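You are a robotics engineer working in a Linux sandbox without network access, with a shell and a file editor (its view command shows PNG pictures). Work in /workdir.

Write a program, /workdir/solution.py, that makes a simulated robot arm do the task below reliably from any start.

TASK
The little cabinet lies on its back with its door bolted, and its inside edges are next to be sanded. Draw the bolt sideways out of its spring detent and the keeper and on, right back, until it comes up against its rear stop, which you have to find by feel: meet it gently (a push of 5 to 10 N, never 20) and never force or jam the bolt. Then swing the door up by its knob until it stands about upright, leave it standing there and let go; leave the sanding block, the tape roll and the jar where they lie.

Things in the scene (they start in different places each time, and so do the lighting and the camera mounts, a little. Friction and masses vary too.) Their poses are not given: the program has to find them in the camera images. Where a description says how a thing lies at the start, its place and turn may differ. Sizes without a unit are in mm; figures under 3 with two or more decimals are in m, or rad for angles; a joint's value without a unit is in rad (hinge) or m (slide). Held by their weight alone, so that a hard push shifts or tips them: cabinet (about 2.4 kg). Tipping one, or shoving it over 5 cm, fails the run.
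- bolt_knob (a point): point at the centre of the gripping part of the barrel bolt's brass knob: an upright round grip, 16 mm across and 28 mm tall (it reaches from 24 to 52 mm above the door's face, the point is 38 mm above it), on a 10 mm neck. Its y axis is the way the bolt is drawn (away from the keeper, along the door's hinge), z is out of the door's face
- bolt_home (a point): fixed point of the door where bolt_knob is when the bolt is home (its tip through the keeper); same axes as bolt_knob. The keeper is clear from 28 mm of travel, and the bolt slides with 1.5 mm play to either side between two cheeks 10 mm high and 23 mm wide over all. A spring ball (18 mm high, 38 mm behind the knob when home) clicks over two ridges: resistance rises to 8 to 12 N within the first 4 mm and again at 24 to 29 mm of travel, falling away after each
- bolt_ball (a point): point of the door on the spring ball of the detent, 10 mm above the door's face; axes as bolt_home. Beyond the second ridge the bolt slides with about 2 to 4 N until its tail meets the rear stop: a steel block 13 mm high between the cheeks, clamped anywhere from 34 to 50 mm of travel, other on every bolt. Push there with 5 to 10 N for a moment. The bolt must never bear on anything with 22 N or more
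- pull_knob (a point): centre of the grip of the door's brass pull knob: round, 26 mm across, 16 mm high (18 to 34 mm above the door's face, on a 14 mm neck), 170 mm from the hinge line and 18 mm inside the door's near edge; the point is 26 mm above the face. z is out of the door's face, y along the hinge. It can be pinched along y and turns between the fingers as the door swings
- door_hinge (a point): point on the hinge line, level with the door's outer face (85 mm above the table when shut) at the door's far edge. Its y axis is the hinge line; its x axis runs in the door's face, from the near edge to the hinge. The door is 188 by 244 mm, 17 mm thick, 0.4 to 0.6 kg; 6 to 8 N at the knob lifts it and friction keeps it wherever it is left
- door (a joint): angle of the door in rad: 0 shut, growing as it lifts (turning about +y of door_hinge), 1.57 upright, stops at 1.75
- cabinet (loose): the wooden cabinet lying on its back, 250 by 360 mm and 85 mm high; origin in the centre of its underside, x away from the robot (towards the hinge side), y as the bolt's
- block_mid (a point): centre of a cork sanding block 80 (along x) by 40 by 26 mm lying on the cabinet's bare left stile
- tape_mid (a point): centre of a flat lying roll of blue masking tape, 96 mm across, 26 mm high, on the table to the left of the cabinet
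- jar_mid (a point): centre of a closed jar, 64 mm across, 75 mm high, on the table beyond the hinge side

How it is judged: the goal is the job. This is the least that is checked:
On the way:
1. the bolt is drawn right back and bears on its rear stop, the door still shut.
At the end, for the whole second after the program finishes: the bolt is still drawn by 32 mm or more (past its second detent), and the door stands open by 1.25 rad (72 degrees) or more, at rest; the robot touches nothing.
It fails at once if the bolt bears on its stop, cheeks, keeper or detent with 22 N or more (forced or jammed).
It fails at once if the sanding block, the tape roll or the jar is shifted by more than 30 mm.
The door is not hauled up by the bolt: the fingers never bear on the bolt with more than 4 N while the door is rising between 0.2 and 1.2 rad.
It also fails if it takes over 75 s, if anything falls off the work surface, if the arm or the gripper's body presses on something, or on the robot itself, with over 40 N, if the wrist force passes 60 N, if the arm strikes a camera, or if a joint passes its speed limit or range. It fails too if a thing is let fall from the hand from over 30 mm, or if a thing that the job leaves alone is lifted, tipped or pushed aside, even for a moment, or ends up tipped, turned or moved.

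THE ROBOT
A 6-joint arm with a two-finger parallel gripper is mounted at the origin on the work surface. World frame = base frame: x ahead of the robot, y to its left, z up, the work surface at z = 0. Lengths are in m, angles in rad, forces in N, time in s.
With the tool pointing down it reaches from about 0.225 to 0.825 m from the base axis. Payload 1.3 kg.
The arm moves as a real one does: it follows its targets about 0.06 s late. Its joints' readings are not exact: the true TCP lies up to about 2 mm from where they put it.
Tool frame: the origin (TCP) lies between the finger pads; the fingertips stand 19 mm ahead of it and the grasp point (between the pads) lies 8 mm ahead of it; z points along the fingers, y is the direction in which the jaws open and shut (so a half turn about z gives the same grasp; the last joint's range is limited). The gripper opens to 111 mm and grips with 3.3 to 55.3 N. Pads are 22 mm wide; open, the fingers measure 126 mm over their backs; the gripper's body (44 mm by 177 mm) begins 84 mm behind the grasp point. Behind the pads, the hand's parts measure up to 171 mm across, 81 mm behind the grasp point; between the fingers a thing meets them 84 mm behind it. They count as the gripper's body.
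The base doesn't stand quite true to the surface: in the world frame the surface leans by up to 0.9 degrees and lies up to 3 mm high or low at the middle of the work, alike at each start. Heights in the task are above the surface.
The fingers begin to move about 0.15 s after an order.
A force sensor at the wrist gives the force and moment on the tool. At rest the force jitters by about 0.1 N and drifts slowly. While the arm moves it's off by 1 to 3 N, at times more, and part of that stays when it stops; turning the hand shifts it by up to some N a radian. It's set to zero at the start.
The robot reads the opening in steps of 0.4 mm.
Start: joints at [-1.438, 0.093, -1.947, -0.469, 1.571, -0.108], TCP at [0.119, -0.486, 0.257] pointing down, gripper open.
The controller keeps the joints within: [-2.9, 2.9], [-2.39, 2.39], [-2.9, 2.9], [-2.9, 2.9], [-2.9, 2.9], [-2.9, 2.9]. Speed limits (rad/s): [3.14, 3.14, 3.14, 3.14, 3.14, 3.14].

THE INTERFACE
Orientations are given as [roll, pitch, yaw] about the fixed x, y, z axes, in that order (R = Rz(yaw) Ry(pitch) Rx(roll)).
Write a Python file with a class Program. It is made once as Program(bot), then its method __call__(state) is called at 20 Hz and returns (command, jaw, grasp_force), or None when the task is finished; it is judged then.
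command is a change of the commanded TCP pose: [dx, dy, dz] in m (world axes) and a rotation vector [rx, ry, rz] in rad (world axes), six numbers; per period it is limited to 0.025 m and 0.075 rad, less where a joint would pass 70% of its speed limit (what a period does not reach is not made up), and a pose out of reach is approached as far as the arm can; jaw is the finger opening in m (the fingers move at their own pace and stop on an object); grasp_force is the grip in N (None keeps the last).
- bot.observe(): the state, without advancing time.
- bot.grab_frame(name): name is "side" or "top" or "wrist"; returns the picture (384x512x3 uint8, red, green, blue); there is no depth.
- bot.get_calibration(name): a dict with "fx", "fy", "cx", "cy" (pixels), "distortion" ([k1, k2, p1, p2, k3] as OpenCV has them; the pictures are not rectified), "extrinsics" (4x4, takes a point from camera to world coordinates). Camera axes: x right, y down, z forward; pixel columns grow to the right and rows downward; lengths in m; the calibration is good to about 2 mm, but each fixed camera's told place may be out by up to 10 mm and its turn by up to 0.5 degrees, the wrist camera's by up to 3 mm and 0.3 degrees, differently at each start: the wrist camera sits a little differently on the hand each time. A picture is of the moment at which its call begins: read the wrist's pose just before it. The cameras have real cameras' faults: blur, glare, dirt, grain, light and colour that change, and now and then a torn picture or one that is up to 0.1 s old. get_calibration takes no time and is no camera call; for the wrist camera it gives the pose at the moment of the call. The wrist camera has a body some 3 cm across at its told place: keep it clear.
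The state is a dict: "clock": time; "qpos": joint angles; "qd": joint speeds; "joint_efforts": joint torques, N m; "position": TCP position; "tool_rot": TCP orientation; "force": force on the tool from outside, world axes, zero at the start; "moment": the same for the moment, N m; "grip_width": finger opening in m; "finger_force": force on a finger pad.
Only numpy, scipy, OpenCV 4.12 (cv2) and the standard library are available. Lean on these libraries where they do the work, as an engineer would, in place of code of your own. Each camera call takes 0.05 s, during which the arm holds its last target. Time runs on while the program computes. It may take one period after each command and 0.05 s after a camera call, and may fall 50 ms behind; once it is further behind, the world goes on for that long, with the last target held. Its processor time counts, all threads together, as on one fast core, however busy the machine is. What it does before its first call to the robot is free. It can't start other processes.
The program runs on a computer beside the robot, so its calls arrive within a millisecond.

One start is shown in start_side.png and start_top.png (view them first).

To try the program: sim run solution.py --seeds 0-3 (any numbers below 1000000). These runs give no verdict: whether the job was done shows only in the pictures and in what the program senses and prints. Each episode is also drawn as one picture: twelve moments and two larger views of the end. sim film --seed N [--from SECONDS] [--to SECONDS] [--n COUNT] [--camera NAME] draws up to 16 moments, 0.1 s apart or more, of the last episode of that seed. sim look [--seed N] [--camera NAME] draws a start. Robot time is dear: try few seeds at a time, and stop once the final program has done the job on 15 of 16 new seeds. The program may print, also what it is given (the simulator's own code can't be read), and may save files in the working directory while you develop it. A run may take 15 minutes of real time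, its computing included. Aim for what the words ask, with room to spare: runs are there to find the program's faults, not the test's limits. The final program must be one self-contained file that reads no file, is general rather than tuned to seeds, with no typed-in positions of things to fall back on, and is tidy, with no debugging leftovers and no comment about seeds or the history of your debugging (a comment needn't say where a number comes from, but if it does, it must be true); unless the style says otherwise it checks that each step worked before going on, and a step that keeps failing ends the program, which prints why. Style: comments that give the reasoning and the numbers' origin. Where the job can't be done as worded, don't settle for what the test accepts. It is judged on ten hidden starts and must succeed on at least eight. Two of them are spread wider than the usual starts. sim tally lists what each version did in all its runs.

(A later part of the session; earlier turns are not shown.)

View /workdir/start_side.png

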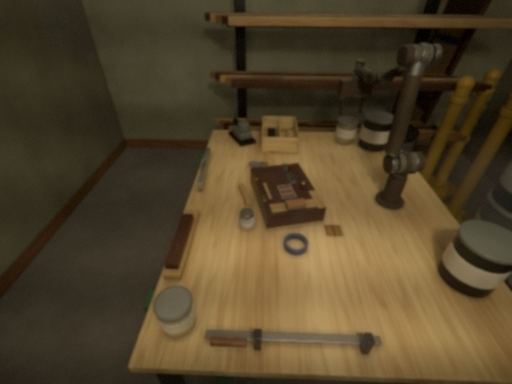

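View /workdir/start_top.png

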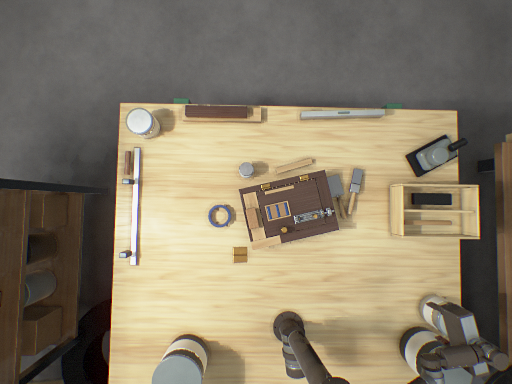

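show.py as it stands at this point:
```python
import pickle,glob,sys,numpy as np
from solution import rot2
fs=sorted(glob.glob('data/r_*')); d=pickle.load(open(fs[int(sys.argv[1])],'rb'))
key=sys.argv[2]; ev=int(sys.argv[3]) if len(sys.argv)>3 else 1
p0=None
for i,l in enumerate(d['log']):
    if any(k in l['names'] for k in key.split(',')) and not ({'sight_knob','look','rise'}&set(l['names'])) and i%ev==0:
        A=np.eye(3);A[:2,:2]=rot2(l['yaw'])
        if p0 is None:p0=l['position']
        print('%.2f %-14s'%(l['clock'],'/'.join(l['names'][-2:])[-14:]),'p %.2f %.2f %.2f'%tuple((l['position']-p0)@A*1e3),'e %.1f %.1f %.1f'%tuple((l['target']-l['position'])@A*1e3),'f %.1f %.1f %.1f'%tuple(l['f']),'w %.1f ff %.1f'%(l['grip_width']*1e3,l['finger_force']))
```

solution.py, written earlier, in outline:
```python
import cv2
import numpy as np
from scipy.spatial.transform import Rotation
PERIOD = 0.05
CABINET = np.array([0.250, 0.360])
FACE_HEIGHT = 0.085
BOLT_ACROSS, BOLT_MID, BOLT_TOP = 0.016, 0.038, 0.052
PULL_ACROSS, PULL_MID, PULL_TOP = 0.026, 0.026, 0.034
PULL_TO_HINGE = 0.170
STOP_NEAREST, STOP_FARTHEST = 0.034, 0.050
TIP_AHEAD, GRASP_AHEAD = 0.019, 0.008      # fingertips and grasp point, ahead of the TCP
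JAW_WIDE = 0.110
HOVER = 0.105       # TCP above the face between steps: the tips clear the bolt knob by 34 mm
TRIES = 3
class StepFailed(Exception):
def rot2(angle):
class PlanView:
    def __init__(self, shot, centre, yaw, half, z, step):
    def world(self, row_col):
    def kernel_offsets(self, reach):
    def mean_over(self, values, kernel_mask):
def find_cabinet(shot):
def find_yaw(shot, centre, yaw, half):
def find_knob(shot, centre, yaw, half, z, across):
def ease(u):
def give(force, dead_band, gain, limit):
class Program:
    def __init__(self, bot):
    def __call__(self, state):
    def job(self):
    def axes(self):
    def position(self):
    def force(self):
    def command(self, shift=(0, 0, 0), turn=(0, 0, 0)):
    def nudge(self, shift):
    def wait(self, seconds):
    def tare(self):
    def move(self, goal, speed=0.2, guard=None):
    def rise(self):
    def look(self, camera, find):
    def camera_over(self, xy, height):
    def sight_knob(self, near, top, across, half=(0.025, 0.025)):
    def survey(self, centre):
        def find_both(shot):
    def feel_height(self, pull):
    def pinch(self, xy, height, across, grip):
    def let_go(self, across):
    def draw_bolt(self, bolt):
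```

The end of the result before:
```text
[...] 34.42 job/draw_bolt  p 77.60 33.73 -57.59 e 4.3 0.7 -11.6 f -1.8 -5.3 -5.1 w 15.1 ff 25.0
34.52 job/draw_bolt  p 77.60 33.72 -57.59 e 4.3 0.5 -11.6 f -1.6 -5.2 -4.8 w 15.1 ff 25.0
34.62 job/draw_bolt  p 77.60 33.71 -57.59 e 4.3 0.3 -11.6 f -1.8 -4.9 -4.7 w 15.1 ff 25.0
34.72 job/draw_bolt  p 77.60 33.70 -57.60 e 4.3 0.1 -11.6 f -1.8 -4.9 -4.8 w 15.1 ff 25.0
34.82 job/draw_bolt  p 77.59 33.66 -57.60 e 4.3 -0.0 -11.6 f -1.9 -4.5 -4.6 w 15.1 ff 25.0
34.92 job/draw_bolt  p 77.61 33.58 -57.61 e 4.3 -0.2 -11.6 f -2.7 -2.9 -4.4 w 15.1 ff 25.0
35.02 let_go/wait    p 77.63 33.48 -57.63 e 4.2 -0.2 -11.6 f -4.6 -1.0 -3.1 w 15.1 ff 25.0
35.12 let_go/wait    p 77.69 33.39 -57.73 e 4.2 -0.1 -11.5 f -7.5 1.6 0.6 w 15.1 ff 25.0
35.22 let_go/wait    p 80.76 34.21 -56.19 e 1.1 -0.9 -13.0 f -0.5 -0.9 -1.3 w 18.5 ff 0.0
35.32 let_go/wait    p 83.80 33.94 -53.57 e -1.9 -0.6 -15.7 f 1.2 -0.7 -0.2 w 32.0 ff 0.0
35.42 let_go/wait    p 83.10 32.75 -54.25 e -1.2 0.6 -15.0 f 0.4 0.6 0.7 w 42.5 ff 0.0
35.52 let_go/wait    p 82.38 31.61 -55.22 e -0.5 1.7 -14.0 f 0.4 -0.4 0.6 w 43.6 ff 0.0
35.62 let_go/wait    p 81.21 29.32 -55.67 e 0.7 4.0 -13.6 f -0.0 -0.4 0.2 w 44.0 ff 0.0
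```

```bash
cd /workdir; python3 - <<'E'
import pickle,glob,numpy as np,cv2
from solution import *
np.set_printoptions(precision=2,suppress=True,linewidth=200)
d=pickle.load(open(sorted(glob.glob('data/r_*'))[-1],'rb'))
L=d['log'];q0=[l for l in L if l['clock']>16][0]['qpos']
for l in L[::6]:
    if l['clock']<1.5 or 16<l['clock']<36: print('%.2f'%l['clock'],(l['qpos']-q0)*1e3,l['joint_efforts'],l['f'],l['moment'])
for c in d['calls']: print(c[0],None if c[3] is None else np.r_[c[3]]*1e3)
sh=[c[1] for c in d['calls']]
v=[PlanView(sh[i],(.5,-.05),.2586,(.1,.15),.0896,.0005).rgb[...,::-1] for i in (8,12)]
cv2.imwrite('pics/z.png',np.vstack([np.hstack(v),np.hstack([cv2.addWeighted(v[0],.5,v[1],.5,0),cv2.resize(sh[-1][0][...,::-1],v[0].shape[1::-1])])]))
E
python3 show.py -1 open_door 4
```

View /workdir/pics/film_3_1.png

View /workdir/pics/z.png

```text
0.00 [-1105.32  -210.05   129.46   396.14    -2.76   474.61] [ -0.1  -10.64   8.07  -1.85   0.01   0.03] [0. 0. 0.] [0.01 0.01 0.01]
0.30 [-1105.17  -210.28   129.76   395.74    -2.41   474.6 ] [ -0.15 -10.67   8.08  -1.84  -0.03   0.07] [0.31 0.28 0.73] [ 0.   -0.03 -0.  ]
0.60 [-1105.22  -210.26   129.77   395.73    -2.5    474.6 ] [ -0.13 -10.68   8.08  -1.84  -0.05   0.02] [ 0.35 -0.04  0.59] [-0.01 -0.02  0.  ]
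1.22 [-1105.29  -209.65   128.95   396.78    -2.6    474.6 ] [ -0.21 -11.57   8.3   -1.94  -0.1   -0.17] [ 0.25  0.36 -0.61] [ 0.02  0.01 -0.01]
16.02 [0. 0. 0. 0. 0. 0.] [-1.2  -7.29  4.43 -2.51  0.13  0.12] [-0.07 -0.01 -0.05] [0.05 0.02 0.03]
16.32 [-0.   -0.03  0.03 -0.04 -0.01 -0.01] [-1.12 -7.46  4.33 -2.31  0.16  0.18] [-0.    0.13  0.09] [0.06 0.01 0.02]
16.62 [ 0.04  0.   -0.02  0.14  2.09 -0.14] [-1.04 -7.57  4.33 -2.21  0.11  0.11] [ 0.1   0.16 -0.05] [0.05 0.01 0.05]
16.92 [ 2.06 -0.15 -1.16  0.28  8.26 -0.25] [-0.75 -8.1   4.71 -2.24 -0.39  0.14] [-0.09  1.81  1.36] [0.43 0.15 0.07]
17.22 [ 2.54 -0.18 -1.16  0.29  5.59  1.14] [-1.09 -9.47  4.41 -2.28 -0.8   0.12] [0.26 3.03 1.21] [0.63 0.08 0.06]
17.52 [ 3.   -0.32 -1.55 -0.1   4.03  1.97] [ -1.27 -11.61   4.34  -2.4   -1.09   0.15] [1.17 3.76 1.84] [ 0.84 -0.    0.08]
17.82 [ 3.31 -0.48 -1.87 -0.18  2.78  3.  ] [ -0.7  -15.18   4.31  -1.88  -1.32   0.22] [0.99 4.81 2.8 ] [1.03 0.04 0.13]
18.12 [ 3.89 -0.61 -2.17 -0.48  1.13  4.62] [ -0.31 -17.48   4.07  -1.29  -1.21   0.16] [1.4  4.57 3.51] [1.02 0.01 0.12]
18.42 [ 5.67 -2.8  -4.59 -0.44 -5.53  7.93] [  0.92 -20.2    4.01  -0.95  -0.58   0.2 ] [ 4.04 -0.27 -2.07] [ 0.35 -0.71  0.11]
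18.72 [ 7.32 -3.89 -6.04 -0.86 -9.39 11.41] [  1.75 -20.96   3.79  -1.2   -0.27   0.17] [ 4.87 -2.97 -3.74] [-0.1  -0.98  0.08]
19.02 [ 7.22 -4.95 -7.55 -1.07 -9.35 14.39] [  1.81 -20.69   3.56  -1.63  -0.32   0.18] [ 4.95 -3.06 -3.43] [-0.1  -1.01  0.09]
19.32 [ 7.13 -6.01 -9.06 -1.26 -9.34 17.4 ] [  1.75 -20.47   3.52  -2.05  -0.39   0.14] [ 5.23 -3.26 -3.18] [-0.11 -1.02  0.1 ]
19.62 [  8.55  -7.09 -10.58  -1.35 -10.85  20.67] [  1.99 -20.29   3.38  -2.44  -0.3    0.21] [ 4.59 -3.35 -2.82] [-0.15 -0.98  0.09]
19.92 [ 10.98  -7.96 -12.18  -2.49 -13.12  23.95] [  2.45 -20.39   3.28  -2.39  -0.15   0.21] [ 4.53 -4.18 -2.97] [-0.27 -0.98  0.09]
20.22 [ 13.72  -9.05 -14.03  -3.4  -19.38  27.61] [  2.6  -20.24   3.29  -2.41  -0.13   0.18] [ 4.35 -3.84 -2.81] [-0.27 -0.96  0.07]
20.52 [ 16.55 -10.05 -15.81  -4.37 -25.21  31.16] [  2.79 -20.15   3.28  -2.36  -0.06   0.17] [ 4.38 -4.35 -2.84] [-0.3  -0.95  0.08]
20.82 [ 18.59 -11.09 -17.62  -5.28 -28.37  34.53] [  3.34 -20.02   3.24  -2.37   0.1    0.13] [ 3.69 -5.43 -2.59] [-0.41 -0.87  0.07]
21.12 [ 20.57 -12.27 -19.58  -6.14 -31.1   37.89] [  3.8  -20.05   3.24  -2.41   0.23   0.1 ] [ 3.38 -5.89 -2.57] [-0.57 -0.83  0.05]
21.42 [ 22.63 -13.52 -21.64  -6.95 -33.6   41.26] [  4.33 -19.92   3.24  -2.37   0.35   0.16] [ 2.98 -6.34 -2.23] [-0.68 -0.75  0.04]
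21.72 [ 26.06 -15.57 -24.46  -6.77 -32.58  44.39] [  3.78 -18.91   3.62  -2.55   0.51   0.14] [ 0.85 -4.46  0.19] [-0.4  -0.32  0.02]
22.02 [ 39.84 -18.73 -29.18  -7.69 -19.07  56.73] [  4.52 -17.37   4.56  -3.24   1.17  -0.12] [-4.54 -2.96  2.28] [-0.6   0.71 -0.01]
22.32 [ 44.76 -21.03 -32.49  -8.27 -18.84  58.01] [  4.95 -17.17   4.74  -3.41   1.37   0.06] [-5.12 -3.55  2.97] [-0.66  0.89 -0.06]
22.62 [ 48.09 -22.9  -35.3   -9.13 -17.65  60.87] [  4.64 -17.34   4.77  -3.45   1.16   0.04] [-4.72 -3.12  2.81] [-0.64  0.8  -0.04]
22.92 [ 51.36 -24.66 -37.99 -10.01 -16.66  63.78] [  4.56 -17.42   4.71  -3.35   1.12   0.08] [-3.94 -2.87  2.42] [-0.61  0.74 -0.04]
23.22 [ 54.58 -26.33 -40.58 -10.94 -15.87  66.55] [  4.48 -17.52   4.73  -3.4    1.19  -0.  ] [-3.73 -3.    2.19] [-0.61  0.71 -0.04]
23.52 [ 57.29 -27.59 -42.83 -12.47 -16.15  68.72] [  4.83 -17.94   4.6   -3.37   1.24   0.07] [-3.13 -4.01  1.02] [-0.75  0.5  -0.07]
23.82 [ 59.18 -28.28 -44.42 -14.33 -17.55  71.7 ] [  5.35 -18.69   4.33  -3.1    1.22   0.01] [-1.9  -5.81 -0.28] [-0.98  0.17 -0.06]
24.12 [ 60.44 -28.78 -45.37 -15.   -17.9   73.5 ] [  5.5  -18.81   4.2   -3.08   1.2    0.11] [-1.52 -5.93 -0.81] [-1.01  0.09 -0.06]
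24.42 [ 62.86 -30.04 -46.97 -14.6  -16.39  75.1 ] [  4.93 -18.15   4.49  -3.21   1.2    0.08] [-2.7  -4.37  0.39] [-0.79  0.36 -0.06]
24.72 [ 65.96 -31.85 -49.22 -13.93 -13.33  75.86] [  4.39 -17.33   4.97  -3.48   1.19   0.01] [-4.46 -2.37  2.12] [-0.6   0.77 -0.07]
25.02 [ 69.15 -33.92 -51.79 -13.37  -9.52  76.96] [  3.66 -16.59   5.29  -3.6    0.92   0.07] [-5.78 -1.01  3.55] [-0.33  1.14 -0.06]
25.32 [ 70.89 -34.88 -53.23 -14.05  -9.08  78.1 ] [  3.71 -17.25   5.23  -3.66   0.93  -0.12] [-4.59 -1.37  2.51] [-0.42  0.91 -0.05]
25.62 [ 71.54 -35.26 -54.26 -15.45  -9.05  78.24] [  4.07 -17.66   5.19  -3.66   1.04  -0.13] [-4.3  -2.11  1.51] [-0.53  0.82 -0.07]
25.92 [ 72.43 -35.76 -55.36 -16.63  -8.94  78.39] [  4.36 -18.09   5.17  -3.66   1.16  -0.14] [-3.77 -2.78  0.66] [-0.65  0.7  -0.08]
26.22 [ 73.93 -36.6  -56.71 -17.27  -8.13  78.6 ] [  4.42 -18.23   5.2   -3.66   1.19  -0.03] [-3.73 -2.97  0.25] [-0.66  0.68 -0.09]
26.52 [ 75.61 -37.53 -58.15 -17.81  -7.21  79.23] [  4.41 -18.3    5.29  -3.79   1.22   0.  ] [-3.73 -3.05  0.  ] [-0.66  0.68 -0.09]
26.82 [ 77.31 -38.46 -59.61 -18.41  -6.27  80.15] [  4.43 -18.5    5.41  -3.79   1.18  -0.01] [-4.19 -3.34 -0.04] [-0.67  0.69 -0.11]
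27.12 [ 78.99 -39.43 -61.1  -19.01  -5.19  80.88] [  4.46 -18.78   5.54  -3.92   1.22   0.04] [-4.11 -3.33 -0.49] [-0.69  0.68 -0.13]
27.42 [ 80.69 -40.39 -62.55 -19.56  -4.21  81.76] [  4.46 -19.05   5.72  -4.     1.23   0.08] [-3.94 -3.07 -1.23] [-0.7   0.67 -0.11]
27.72 [ 82.37 -41.36 -64.01 -20.19  -3.22  82.76] [  4.47 -19.63   6.04  -4.2    1.24   0.02] [-4.13 -3.02 -2.2 ] [-0.69  0.71 -0.12]
28.02 [ 84.01 -42.27 -65.44 -21.01  -2.58  83.89] [  4.36 -20.36   6.43  -4.41   1.2    0.01] [-3.76 -2.93 -3.32] [-0.69  0.69 -0.11]
28.32 [ 84.88 -42.57 -66.44 -22.73  -3.66  85.26] [  4.76 -21.44   6.42  -4.36   1.26  -0.04] [-2.44 -4.36 -5.43] [-0.84  0.42 -0.12]
28.62 [ 85.61 -42.64 -67.37 -24.83  -5.18  86.77] [  5.26 -21.63   6.24  -4.29   1.31   0.06] [-2.11 -5.39 -5.93] [-1.02  0.31 -0.12]
28.92 [ 86.25 -42.66 -68.3  -26.96  -6.52  88.29] [  5.7  -21.45   6.1   -4.17   1.28   0.02] [-1.98 -6.25 -5.95] [-1.13  0.21 -0.12]
29.22 [ 86.9  -42.67 -69.23 -29.09  -7.87  89.82] [  6.09 -21.27   5.82  -4.03   1.31   0.06] [-1.81 -6.87 -6.  ] [-1.28  0.18 -0.12]
29.52 [ 87.55 -42.68 -70.17 -31.22  -9.22  91.35] [  6.43 -21.15   5.65  -3.92   1.25   0.04] [-1.57 -7.74 -5.96] [-1.41  0.1  -0.13]
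29.82 [ 87.84 -42.69 -70.63 -32.28  -9.84  92.11] [  6.63 -21.15   5.6   -3.89   1.32  -0.  ] [-1.56 -8.13 -5.94] [-1.46  0.06 -0.14]
30.12 [ 87.84 -42.69 -70.63 -32.28  -9.84  92.11] [  6.52 -21.12   5.58  -3.92   1.27   0.03] [-1.56 -8.15 -5.88] [-1.46  0.07 -0.14]
30.42 [ 87.84 -42.69 -70.63 -32.28  -9.84  92.1 ] [  6.63 -21.07   5.47  -3.87   1.23  -0.  ] [-1.52 -8.09 -5.93] [-1.46  0.09 -0.15]
30.72 [ 87.84 -42.69 -70.63 -32.28  -9.84  92.11] [  6.29 -20.88   5.67  -3.87   1.24  -0.04] [-1.44 -8.07 -5.87] [-1.46  0.08 -0.12]
31.02 [ 87.84 -42.69 -70.63 -32.28  -9.84  92.11] [  5.66 -20.33   6.05  -3.74   1.28  -0.16] [-1.54 -8.08 -5.88] [-1.45  0.08 -0.12]
31.32 [ 87.84 -42.69 -70.63 -32.28  -9.84  91.74] [  5.   -19.94   6.39  -3.77   1.31  -0.29] [-1.5  -8.04 -5.83] [-1.48  0.08 -0.14]
31.62 [ 87.83 -42.69 -70.63 -32.29  -9.84  90.84] [  4.44 -19.34   6.85  -3.55   1.28  -0.29] [-1.58 -8.09 -5.96] [-1.48  0.06 -0.14]
31.92 [ 87.82 -42.69 -70.63 -32.29  -9.85  89.95] [  3.73 -18.86   7.23  -3.49   1.35  -0.34] [-1.58 -8.11 -5.9 ] [-1.47  0.07 -0.15]
32.22 [ 87.82 -42.69 -70.62 -32.29  -9.85  89.05] [  3.17 -18.31   7.59  -3.46   1.34  -0.26] [-1.75 -8.13 -5.87] [-1.48  0.07 -0.16]
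32.52 [ 87.81 -42.68 -70.62 -32.29  -9.85  88.16] [  2.53 -17.79   7.97  -3.32   1.33  -0.3 ] [-1.73 -8.08 -5.88] [-1.46  0.04 -0.17]
32.82 [ 87.81 -42.68 -70.62 -32.29  -9.85  87.27] [  1.9  -17.27   8.33  -3.2    1.35  -0.33] [-1.66 -8.07 -5.82] [-1.46  0.07 -0.18]
33.12 [ 87.7  -42.69 -70.63 -32.29  -9.66  86.28] [  1.8  -16.77   8.72  -3.05   1.27  -0.31] [-1.92 -7.97 -5.84] [-1.45  0.06 -0.16]
33.42 [ 86.93 -42.73 -70.67 -32.21  -8.    85.2 ] [  1.51 -16.26   9.13  -3.02   1.36  -0.32] [-1.82 -7.16 -5.57] [-1.29  0.1  -0.16]
33.72 [ 86.43 -42.75 -70.69 -32.17  -6.93  84.18] [  1.29 -15.75   9.53  -2.95   1.34  -0.26] [-1.7  -6.6  -5.34] [-1.21  0.13 -0.17]
34.02 [ 85.93 -42.78 -70.72 -32.12  -5.85  83.16] [  1.11 -15.23   9.92  -2.83   1.38  -0.27] [-1.78 -6.08 -5.33] [-1.1   0.13 -0.17]
34.32 [ 85.42 -42.8  -70.75 -32.07  -4.78  82.14] [  0.86 -14.69  10.23  -2.71   1.33  -0.29] [-1.7  -5.61 -5.06] [-1.01  0.15 -0.19]
34.62 [ 84.91 -42.83 -70.78 -32.01  -3.68  81.08] [  0.66 -14.19  10.69  -2.63   1.31  -0.3 ] [-1.76 -4.94 -4.69] [-0.91  0.18 -0.18]
34.92 [ 82.8  -42.85 -69.73 -29.4    0.89  78.34] [ 0.   -8.57 12.69 -2.03  0.98 -0.33] [-2.7  -2.95 -4.4 ] [-0.59  0.48 -0.14]
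35.22 [ 81.09 -41.39 -64.24 -29.17  15.18  60.38] [-1.22 -7.11  9.86 -2.44  0.08 -0.08] [-0.53 -0.94 -1.29] [0.06 0.01 0.03]
35.52 [ 82.36 -38.4  -58.13 -29.99   4.78  59.91] [-1.61 -5.79  9.61 -2.5  -0.19 -0.11] [ 0.43 -0.45  0.62] [0.05 0.01 0.03]
35.82 [ 76.91 -37.16 -57.26 -26.87  -3.4   62.8 ] [ -1.63 -18.34   9.87  -1.08  -0.07   0.12] [ 0.22 -0.06  0.7 ] [0.06 0.01 0.02]
find_cabinet [535.     0.   279.25]
find_cabinet [535.     0.   279.25]
find_yaw [257.76]
find_yaw [258.1]
find_knob [454.56   8.2 ]
find_knob [ 510.59 -107.84]
find_knob [454.44   8.15]
find_knob [ 510.6  -107.84]
find_knob [ 512.06 -109.91]
find_knob [ 512.16 -109.87]
find_yaw [258.57]
find_yaw [258.62]
find_knob [497.51 -64.83]
find_knob [497.49 -64.94]
find_knob [450.96  10.09]
find_knob [451.17  10.04]
find_knob [636.37  58.63]
find_knob [636.49  58.73]
38.07 pinch/move     p 0.00 0.00 0.00 e 6.1 2.7 -11.4 f 0.1 0.5 0.1 w 44.0 ff 0.0
38.32 pinch/move     p 13.57 -3.14 -3.84 e 33.8 -0.9 -7.5 f -2.2 -0.2 0.7 w 47.5 ff 0.0
38.52 pinch/move     p 59.99 -11.67 -2.97 e 18.8 2.5 -8.4 f 2.3 0.1 0.0 w 54.0 ff 0.0
38.72 tare/wait      p 71.81 -14.56 -2.29 e 7.0 5.4 -9.1 f 0.0 0.1 0.7 w 54.0 ff 0.0
38.92 pinch/move     p 73.56 -14.09 -1.18 e 5.2 4.9 -10.6 f -0.2 0.1 -0.3 w 54.0 ff 0.0
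39.12 pinch/move     p 76.24 -14.05 -1.97 e 2.6 4.9 -17.4 f -0.4 0.5 -0.0 w 54.0 ff 0.0
39.32 pinch/move     p 76.83 -13.99 -13.15 e 2.0 4.8 -20.7 f -0.6 1.4 -0.8 w 54.0 ff 0.0
39.52 pinch/move     p 75.94 -13.61 -30.68 e 2.9 4.4 -20.6 f -0.1 -0.0 0.0 w 54.0 ff 0.0
39.72 pinch/move     p 75.91 -13.60 -48.27 e 2.9 4.4 -19.5 f -0.0 1.2 -0.3 w 54.0 ff 0.0
39.92 pinch/move     p 75.59 -13.48 -63.16 e 3.2 4.3 -16.2 f -0.0 -0.9 -0.3 w 54.0 ff 0.0
40.12 pinch/wait     p 75.10 -13.25 -71.22 e 3.7 4.1 -11.2 f -0.6 0.5 -0.4 w 54.0 ff 0.0
40.32 tare/wait      p 75.17 -13.26 -71.60 e 3.6 4.1 -10.8 f -0.2 0.2 -0.1 w 54.0 ff 0.0
40.52 pen_door/pinch p 75.23 -13.29 -71.52 e 3.6 4.1 -10.9 f 0.0 0.1 -0.1 w 54.0 ff 0.0
40.72 pen_door/pinch p 75.19 -13.28 -71.57 e 3.6 4.1 -10.8 f 0.1 0.0 -0.1 w 52.5 ff 0.0
40.92 pen_door/pinch p 74.77 -13.13 -71.90 e 4.0 3.9 -10.5 f 0.2 0.1 0.0 w 48.6 ff 0.0
41.12 pen_door/pinch p 74.80 -13.12 -71.89 e 4.0 3.9 -10.5 f 0.5 -0.0 0.1 w 44.4 ff 0.0
41.32 pen_door/pinch p 74.80 -13.12 -71.88 e 4.0 3.9 -10.5 f 0.3 0.1 0.1 w 40.5 ff 0.0
41.52 pen_door/pinch p 74.78 -13.12 -71.90 e 4.0 3.9 -10.5 f 0.2 -0.1 0.2 w 36.7 ff 0.0
41.72 pen_door/pinch p 74.80 -13.13 -71.88 e 4.0 3.9 -10.5 f 0.1 0.1 0.1 w 32.4 ff 0.0
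41.92 pen_door/pinch p 75.33 -11.54 -71.96 e 3.5 2.3 -10.4 f -0.1 0.2 0.1 w 28.6 ff 0.0
42.12 pen_door/pinch p 75.57 -10.46 -71.96 e 3.2 1.3 -10.4 f -0.7 0.1 0.5 w 25.1 ff 5.0
42.32 pen_door/pinch p 75.57 -10.46 -71.97 e 3.2 1.3 -10.4 f -0.7 0.3 0.6 w 25.1 ff 5.0
42.52 pen_door/pinch p 75.57 -10.46 -71.96 e 3.2 1.3 -10.4 f -0.7 0.2 0.6 w 25.1 ff 5.0
42.72 pen_door/pinch p 75.57 -10.47 -71.96 e 3.2 1.3 -10.4 f -0.8 0.3 0.7 w 24.3 ff 18.3
42.92 pen_door/pinch p 75.57 -10.48 -71.97 e 3.1 1.3 -10.4 f -0.9 0.2 0.6 w 23.9 ff 31.7
43.12 pen_door/pinch p 75.57 -10.43 -71.95 e 3.1 1.2 -10.4 f 0.1 0.3 -0.4 w 23.9 ff 35.0
43.32 job/open_door  p 75.57 -10.40 -71.94 e 3.2 1.2 -9.8 f 0.8 0.6 -0.8 w 23.9 ff 35.0
43.52 job/open_door  p 75.54 -10.45 -71.95 e 3.6 1.3 -7.9 f 3.7 1.1 -0.2 w 23.9 ff 35.0
43.72 job/open_door  p 75.02 -10.58 -71.85 e 5.4 1.4 -5.0 f 7.4 0.2 -5.1 w 23.9 ff 35.0
43.92 job/open_door  p 73.22 -10.79 -71.75 e 8.8 1.6 -1.2 f 6.1 -0.7 -8.9 w 23.9 ff 35.0
44.12 job/open_door  p 73.40 -10.83 -68.78 e 10.3 1.7 0.9 f 5.1 0.4 -9.1 w 23.9 ff 35.0
44.32 job/open_door  p 74.68 -10.84 -63.12 e 11.0 1.7 1.1 f 1.2 3.1 -9.2 w 23.9 ff 35.0
44.52 job/open_door  p 76.90 -10.78 -54.65 e 10.9 2.0 -0.6 f -3.7 5.0 -7.6 w 23.9 ff 35.0
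44.72 job/open_door  p 79.13 -10.70 -47.46 e 11.3 2.2 -0.3 f -4.1 4.7 -8.9 w 23.9 ff 35.0
44.92 job/open_door  p 81.80 -10.63 -40.05 e 11.9 2.4 0.2 f -3.9 4.3 -8.2 w 23.9 ff 35.0
45.12 job/open_door  p 85.05 -10.57 -32.22 e 12.6 2.6 0.8 f -5.1 4.9 -7.5 w 23.9 ff 35.0
45.32 job/open_door  p 88.99 -10.50 -23.99 e 13.3 2.8 1.2 f -5.0 4.4 -7.6 w 23.9 ff 35.0
45.52 job/open_door  p 93.68 -10.43 -15.48 e 14.0 3.0 1.5 f -7.7 4.6 -6.0 w 23.9 ff 35.0
45.72 job/open_door  p 99.99 -10.70 -6.20 e 13.9 3.5 1.0 f -6.4 3.6 -6.6 w 23.9 ff 35.0
45.92 job/open_door  p 106.62 -10.85 2.57 e 14.2 3.8 0.8 f -6.2 3.9 -6.3 w 23.9 ff 35.0
46.12 job/open_door  p 114.53 -10.79 12.47 e 14.0 4.0 -0.8 f -1.7 3.5 -8.9 w 23.9 ff 35.0
46.32 job/open_door  p 125.73 -10.82 24.70 e 11.8 4.0 -5.8 f 0.1 3.0 -12.4 w 23.5 ff 35.0
46.52 job/open_door  p 136.83 -10.75 34.33 e 9.8 4.2 -8.2 f -4.7 4.2 -6.3 w 23.5 ff 35.0
46.72 job/open_door  p 146.04 -10.70 41.26 e 10.2 4.4 -8.4 f -4.0 3.0 -8.1 w 23.5 ff 35.0
46.92 job/open_door  p 155.86 -10.67 47.71 e 10.3 4.4 -8.9 f -4.5 3.3 -6.8 w 23.5 ff 34.6
47.12 job/open_door  p 165.94 -10.65 53.45 e 10.5 4.6 -9.4 f -4.1 3.5 -7.0 w 23.5 ff 34.6
47.32 job/open_door  p 176.35 -10.63 58.52 e 10.4 4.7 -10.0 f -5.1 3.4 -5.7 w 23.5 ff 34.4
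47.52 job/open_door  p 186.87 -10.61 62.95 e 10.2 4.8 -10.8 f -4.0 2.7 -5.6 w 23.5 ff 33.5
47.72 job/open_door  p 197.31 -10.61 66.55 e 10.1 4.9 -11.5 f -4.8 3.2 -5.6 w 23.2 ff 33.6
47.92 job/open_door  p 207.56 -10.60 69.43 e 9.8 5.0 -12.2 f -5.3 3.1 -5.2 w 23.2 ff 33.7
48.12 job/open_door  p 217.49 -10.60 71.64 e 9.4 5.0 -12.9 f -5.4 2.0 -4.5 w 23.2 ff 33.8
48.32 job/open_door  p 226.99 -10.61 73.24 e 9.0 5.1 -13.6 f -5.5 2.6 -4.2 w 23.2 ff 33.9
48.52 job/open_door  p 235.91 -10.61 74.30 e 8.5 5.2 -14.2 f -5.5 2.7 -3.4 w 23.2 ff 34.0
48.72 job/open_door  p 244.18 -10.62 74.91 e 7.9 5.2 -14.8 f -5.7 2.3 -3.7 w 22.8 ff 34.0
48.92 job/open_door  p 251.67 -10.63 75.14 e 7.3 5.3 -15.3 f -5.2 2.6 -2.8 w 22.8 ff 34.1
49.12 job/open_door  p 258.25 -10.64 75.09 e 6.7 5.3 -15.7 f -5.1 1.9 -2.9 w 22.8 ff 34.1
49.32 job/open_door  p 263.90 -10.66 74.86 e 6.0 5.4 -16.0 f -5.3 2.2 -2.7 w 22.8 ff 34.1
49.52 job/open_door  p 268.51 -10.67 74.55 e 5.3 5.4 -16.3 f -5.5 1.9 -2.5 w 22.8 ff 34.1
49.72 job/open_door  p 272.01 -10.67 74.24 e 4.6 5.4 -16.5 f -5.3 1.8 -2.0 w 22.8 ff 34.1
49.92 job/open_door  p 274.32 -10.68 74.00 e 3.9 5.5 -16.6 f -5.3 2.3 -1.8 w 22.8 ff 34.1
50.12 open_door/wait p 275.35 -10.68 73.88 e 3.2 5.5 -16.6 f -5.4 2.2 -1.9 w 22.8 ff 34.1
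50.32 open_door/wait p 275.41 -10.68 73.87 e 3.1 5.5 -16.6 f -5.4 2.3 -1.8 w 22.8 ff 34.1
50.52 let_go/wait    p 275.41 -10.68 73.87 e 3.1 5.5 -16.5 f -5.5 2.2 -1.8 w 22.8 ff 34.1
50.72 let_go/wait    p 277.99 -14.81 78.69 e 0.6 9.6 -21.4 f 0.5 -0.2 0.9 w 39.8 ff 0.0
50.92 let_go/wait    p 276.83 -17.90 75.24 e 1.7 12.7 -17.9 f 1.5 0.2 0.9 w 53.7 ff 0.0
51.12 open_door/move p 276.35 -9.52 70.72 e 2.2 4.3 -12.5 f 0.0 0.4 -0.4 w 54.0 ff 0.0
51.32 open_door/move p 272.90 -7.96 67.79 e 5.6 2.8 7.7 f 0.3 0.7 -1.1 w 54.0 ff 0.0
51.52 open_door/move p 274.18 -9.01 90.75 e 4.4 3.8 11.9 f 0.4 -1.5 0.8 w 54.0 ff 0.0
51.72 open_door/move p 274.52 -9.86 117.43 e 4.0 4.7 6.5 f 0.4 0.3 0.2 w 54.0 ff 0.0
```

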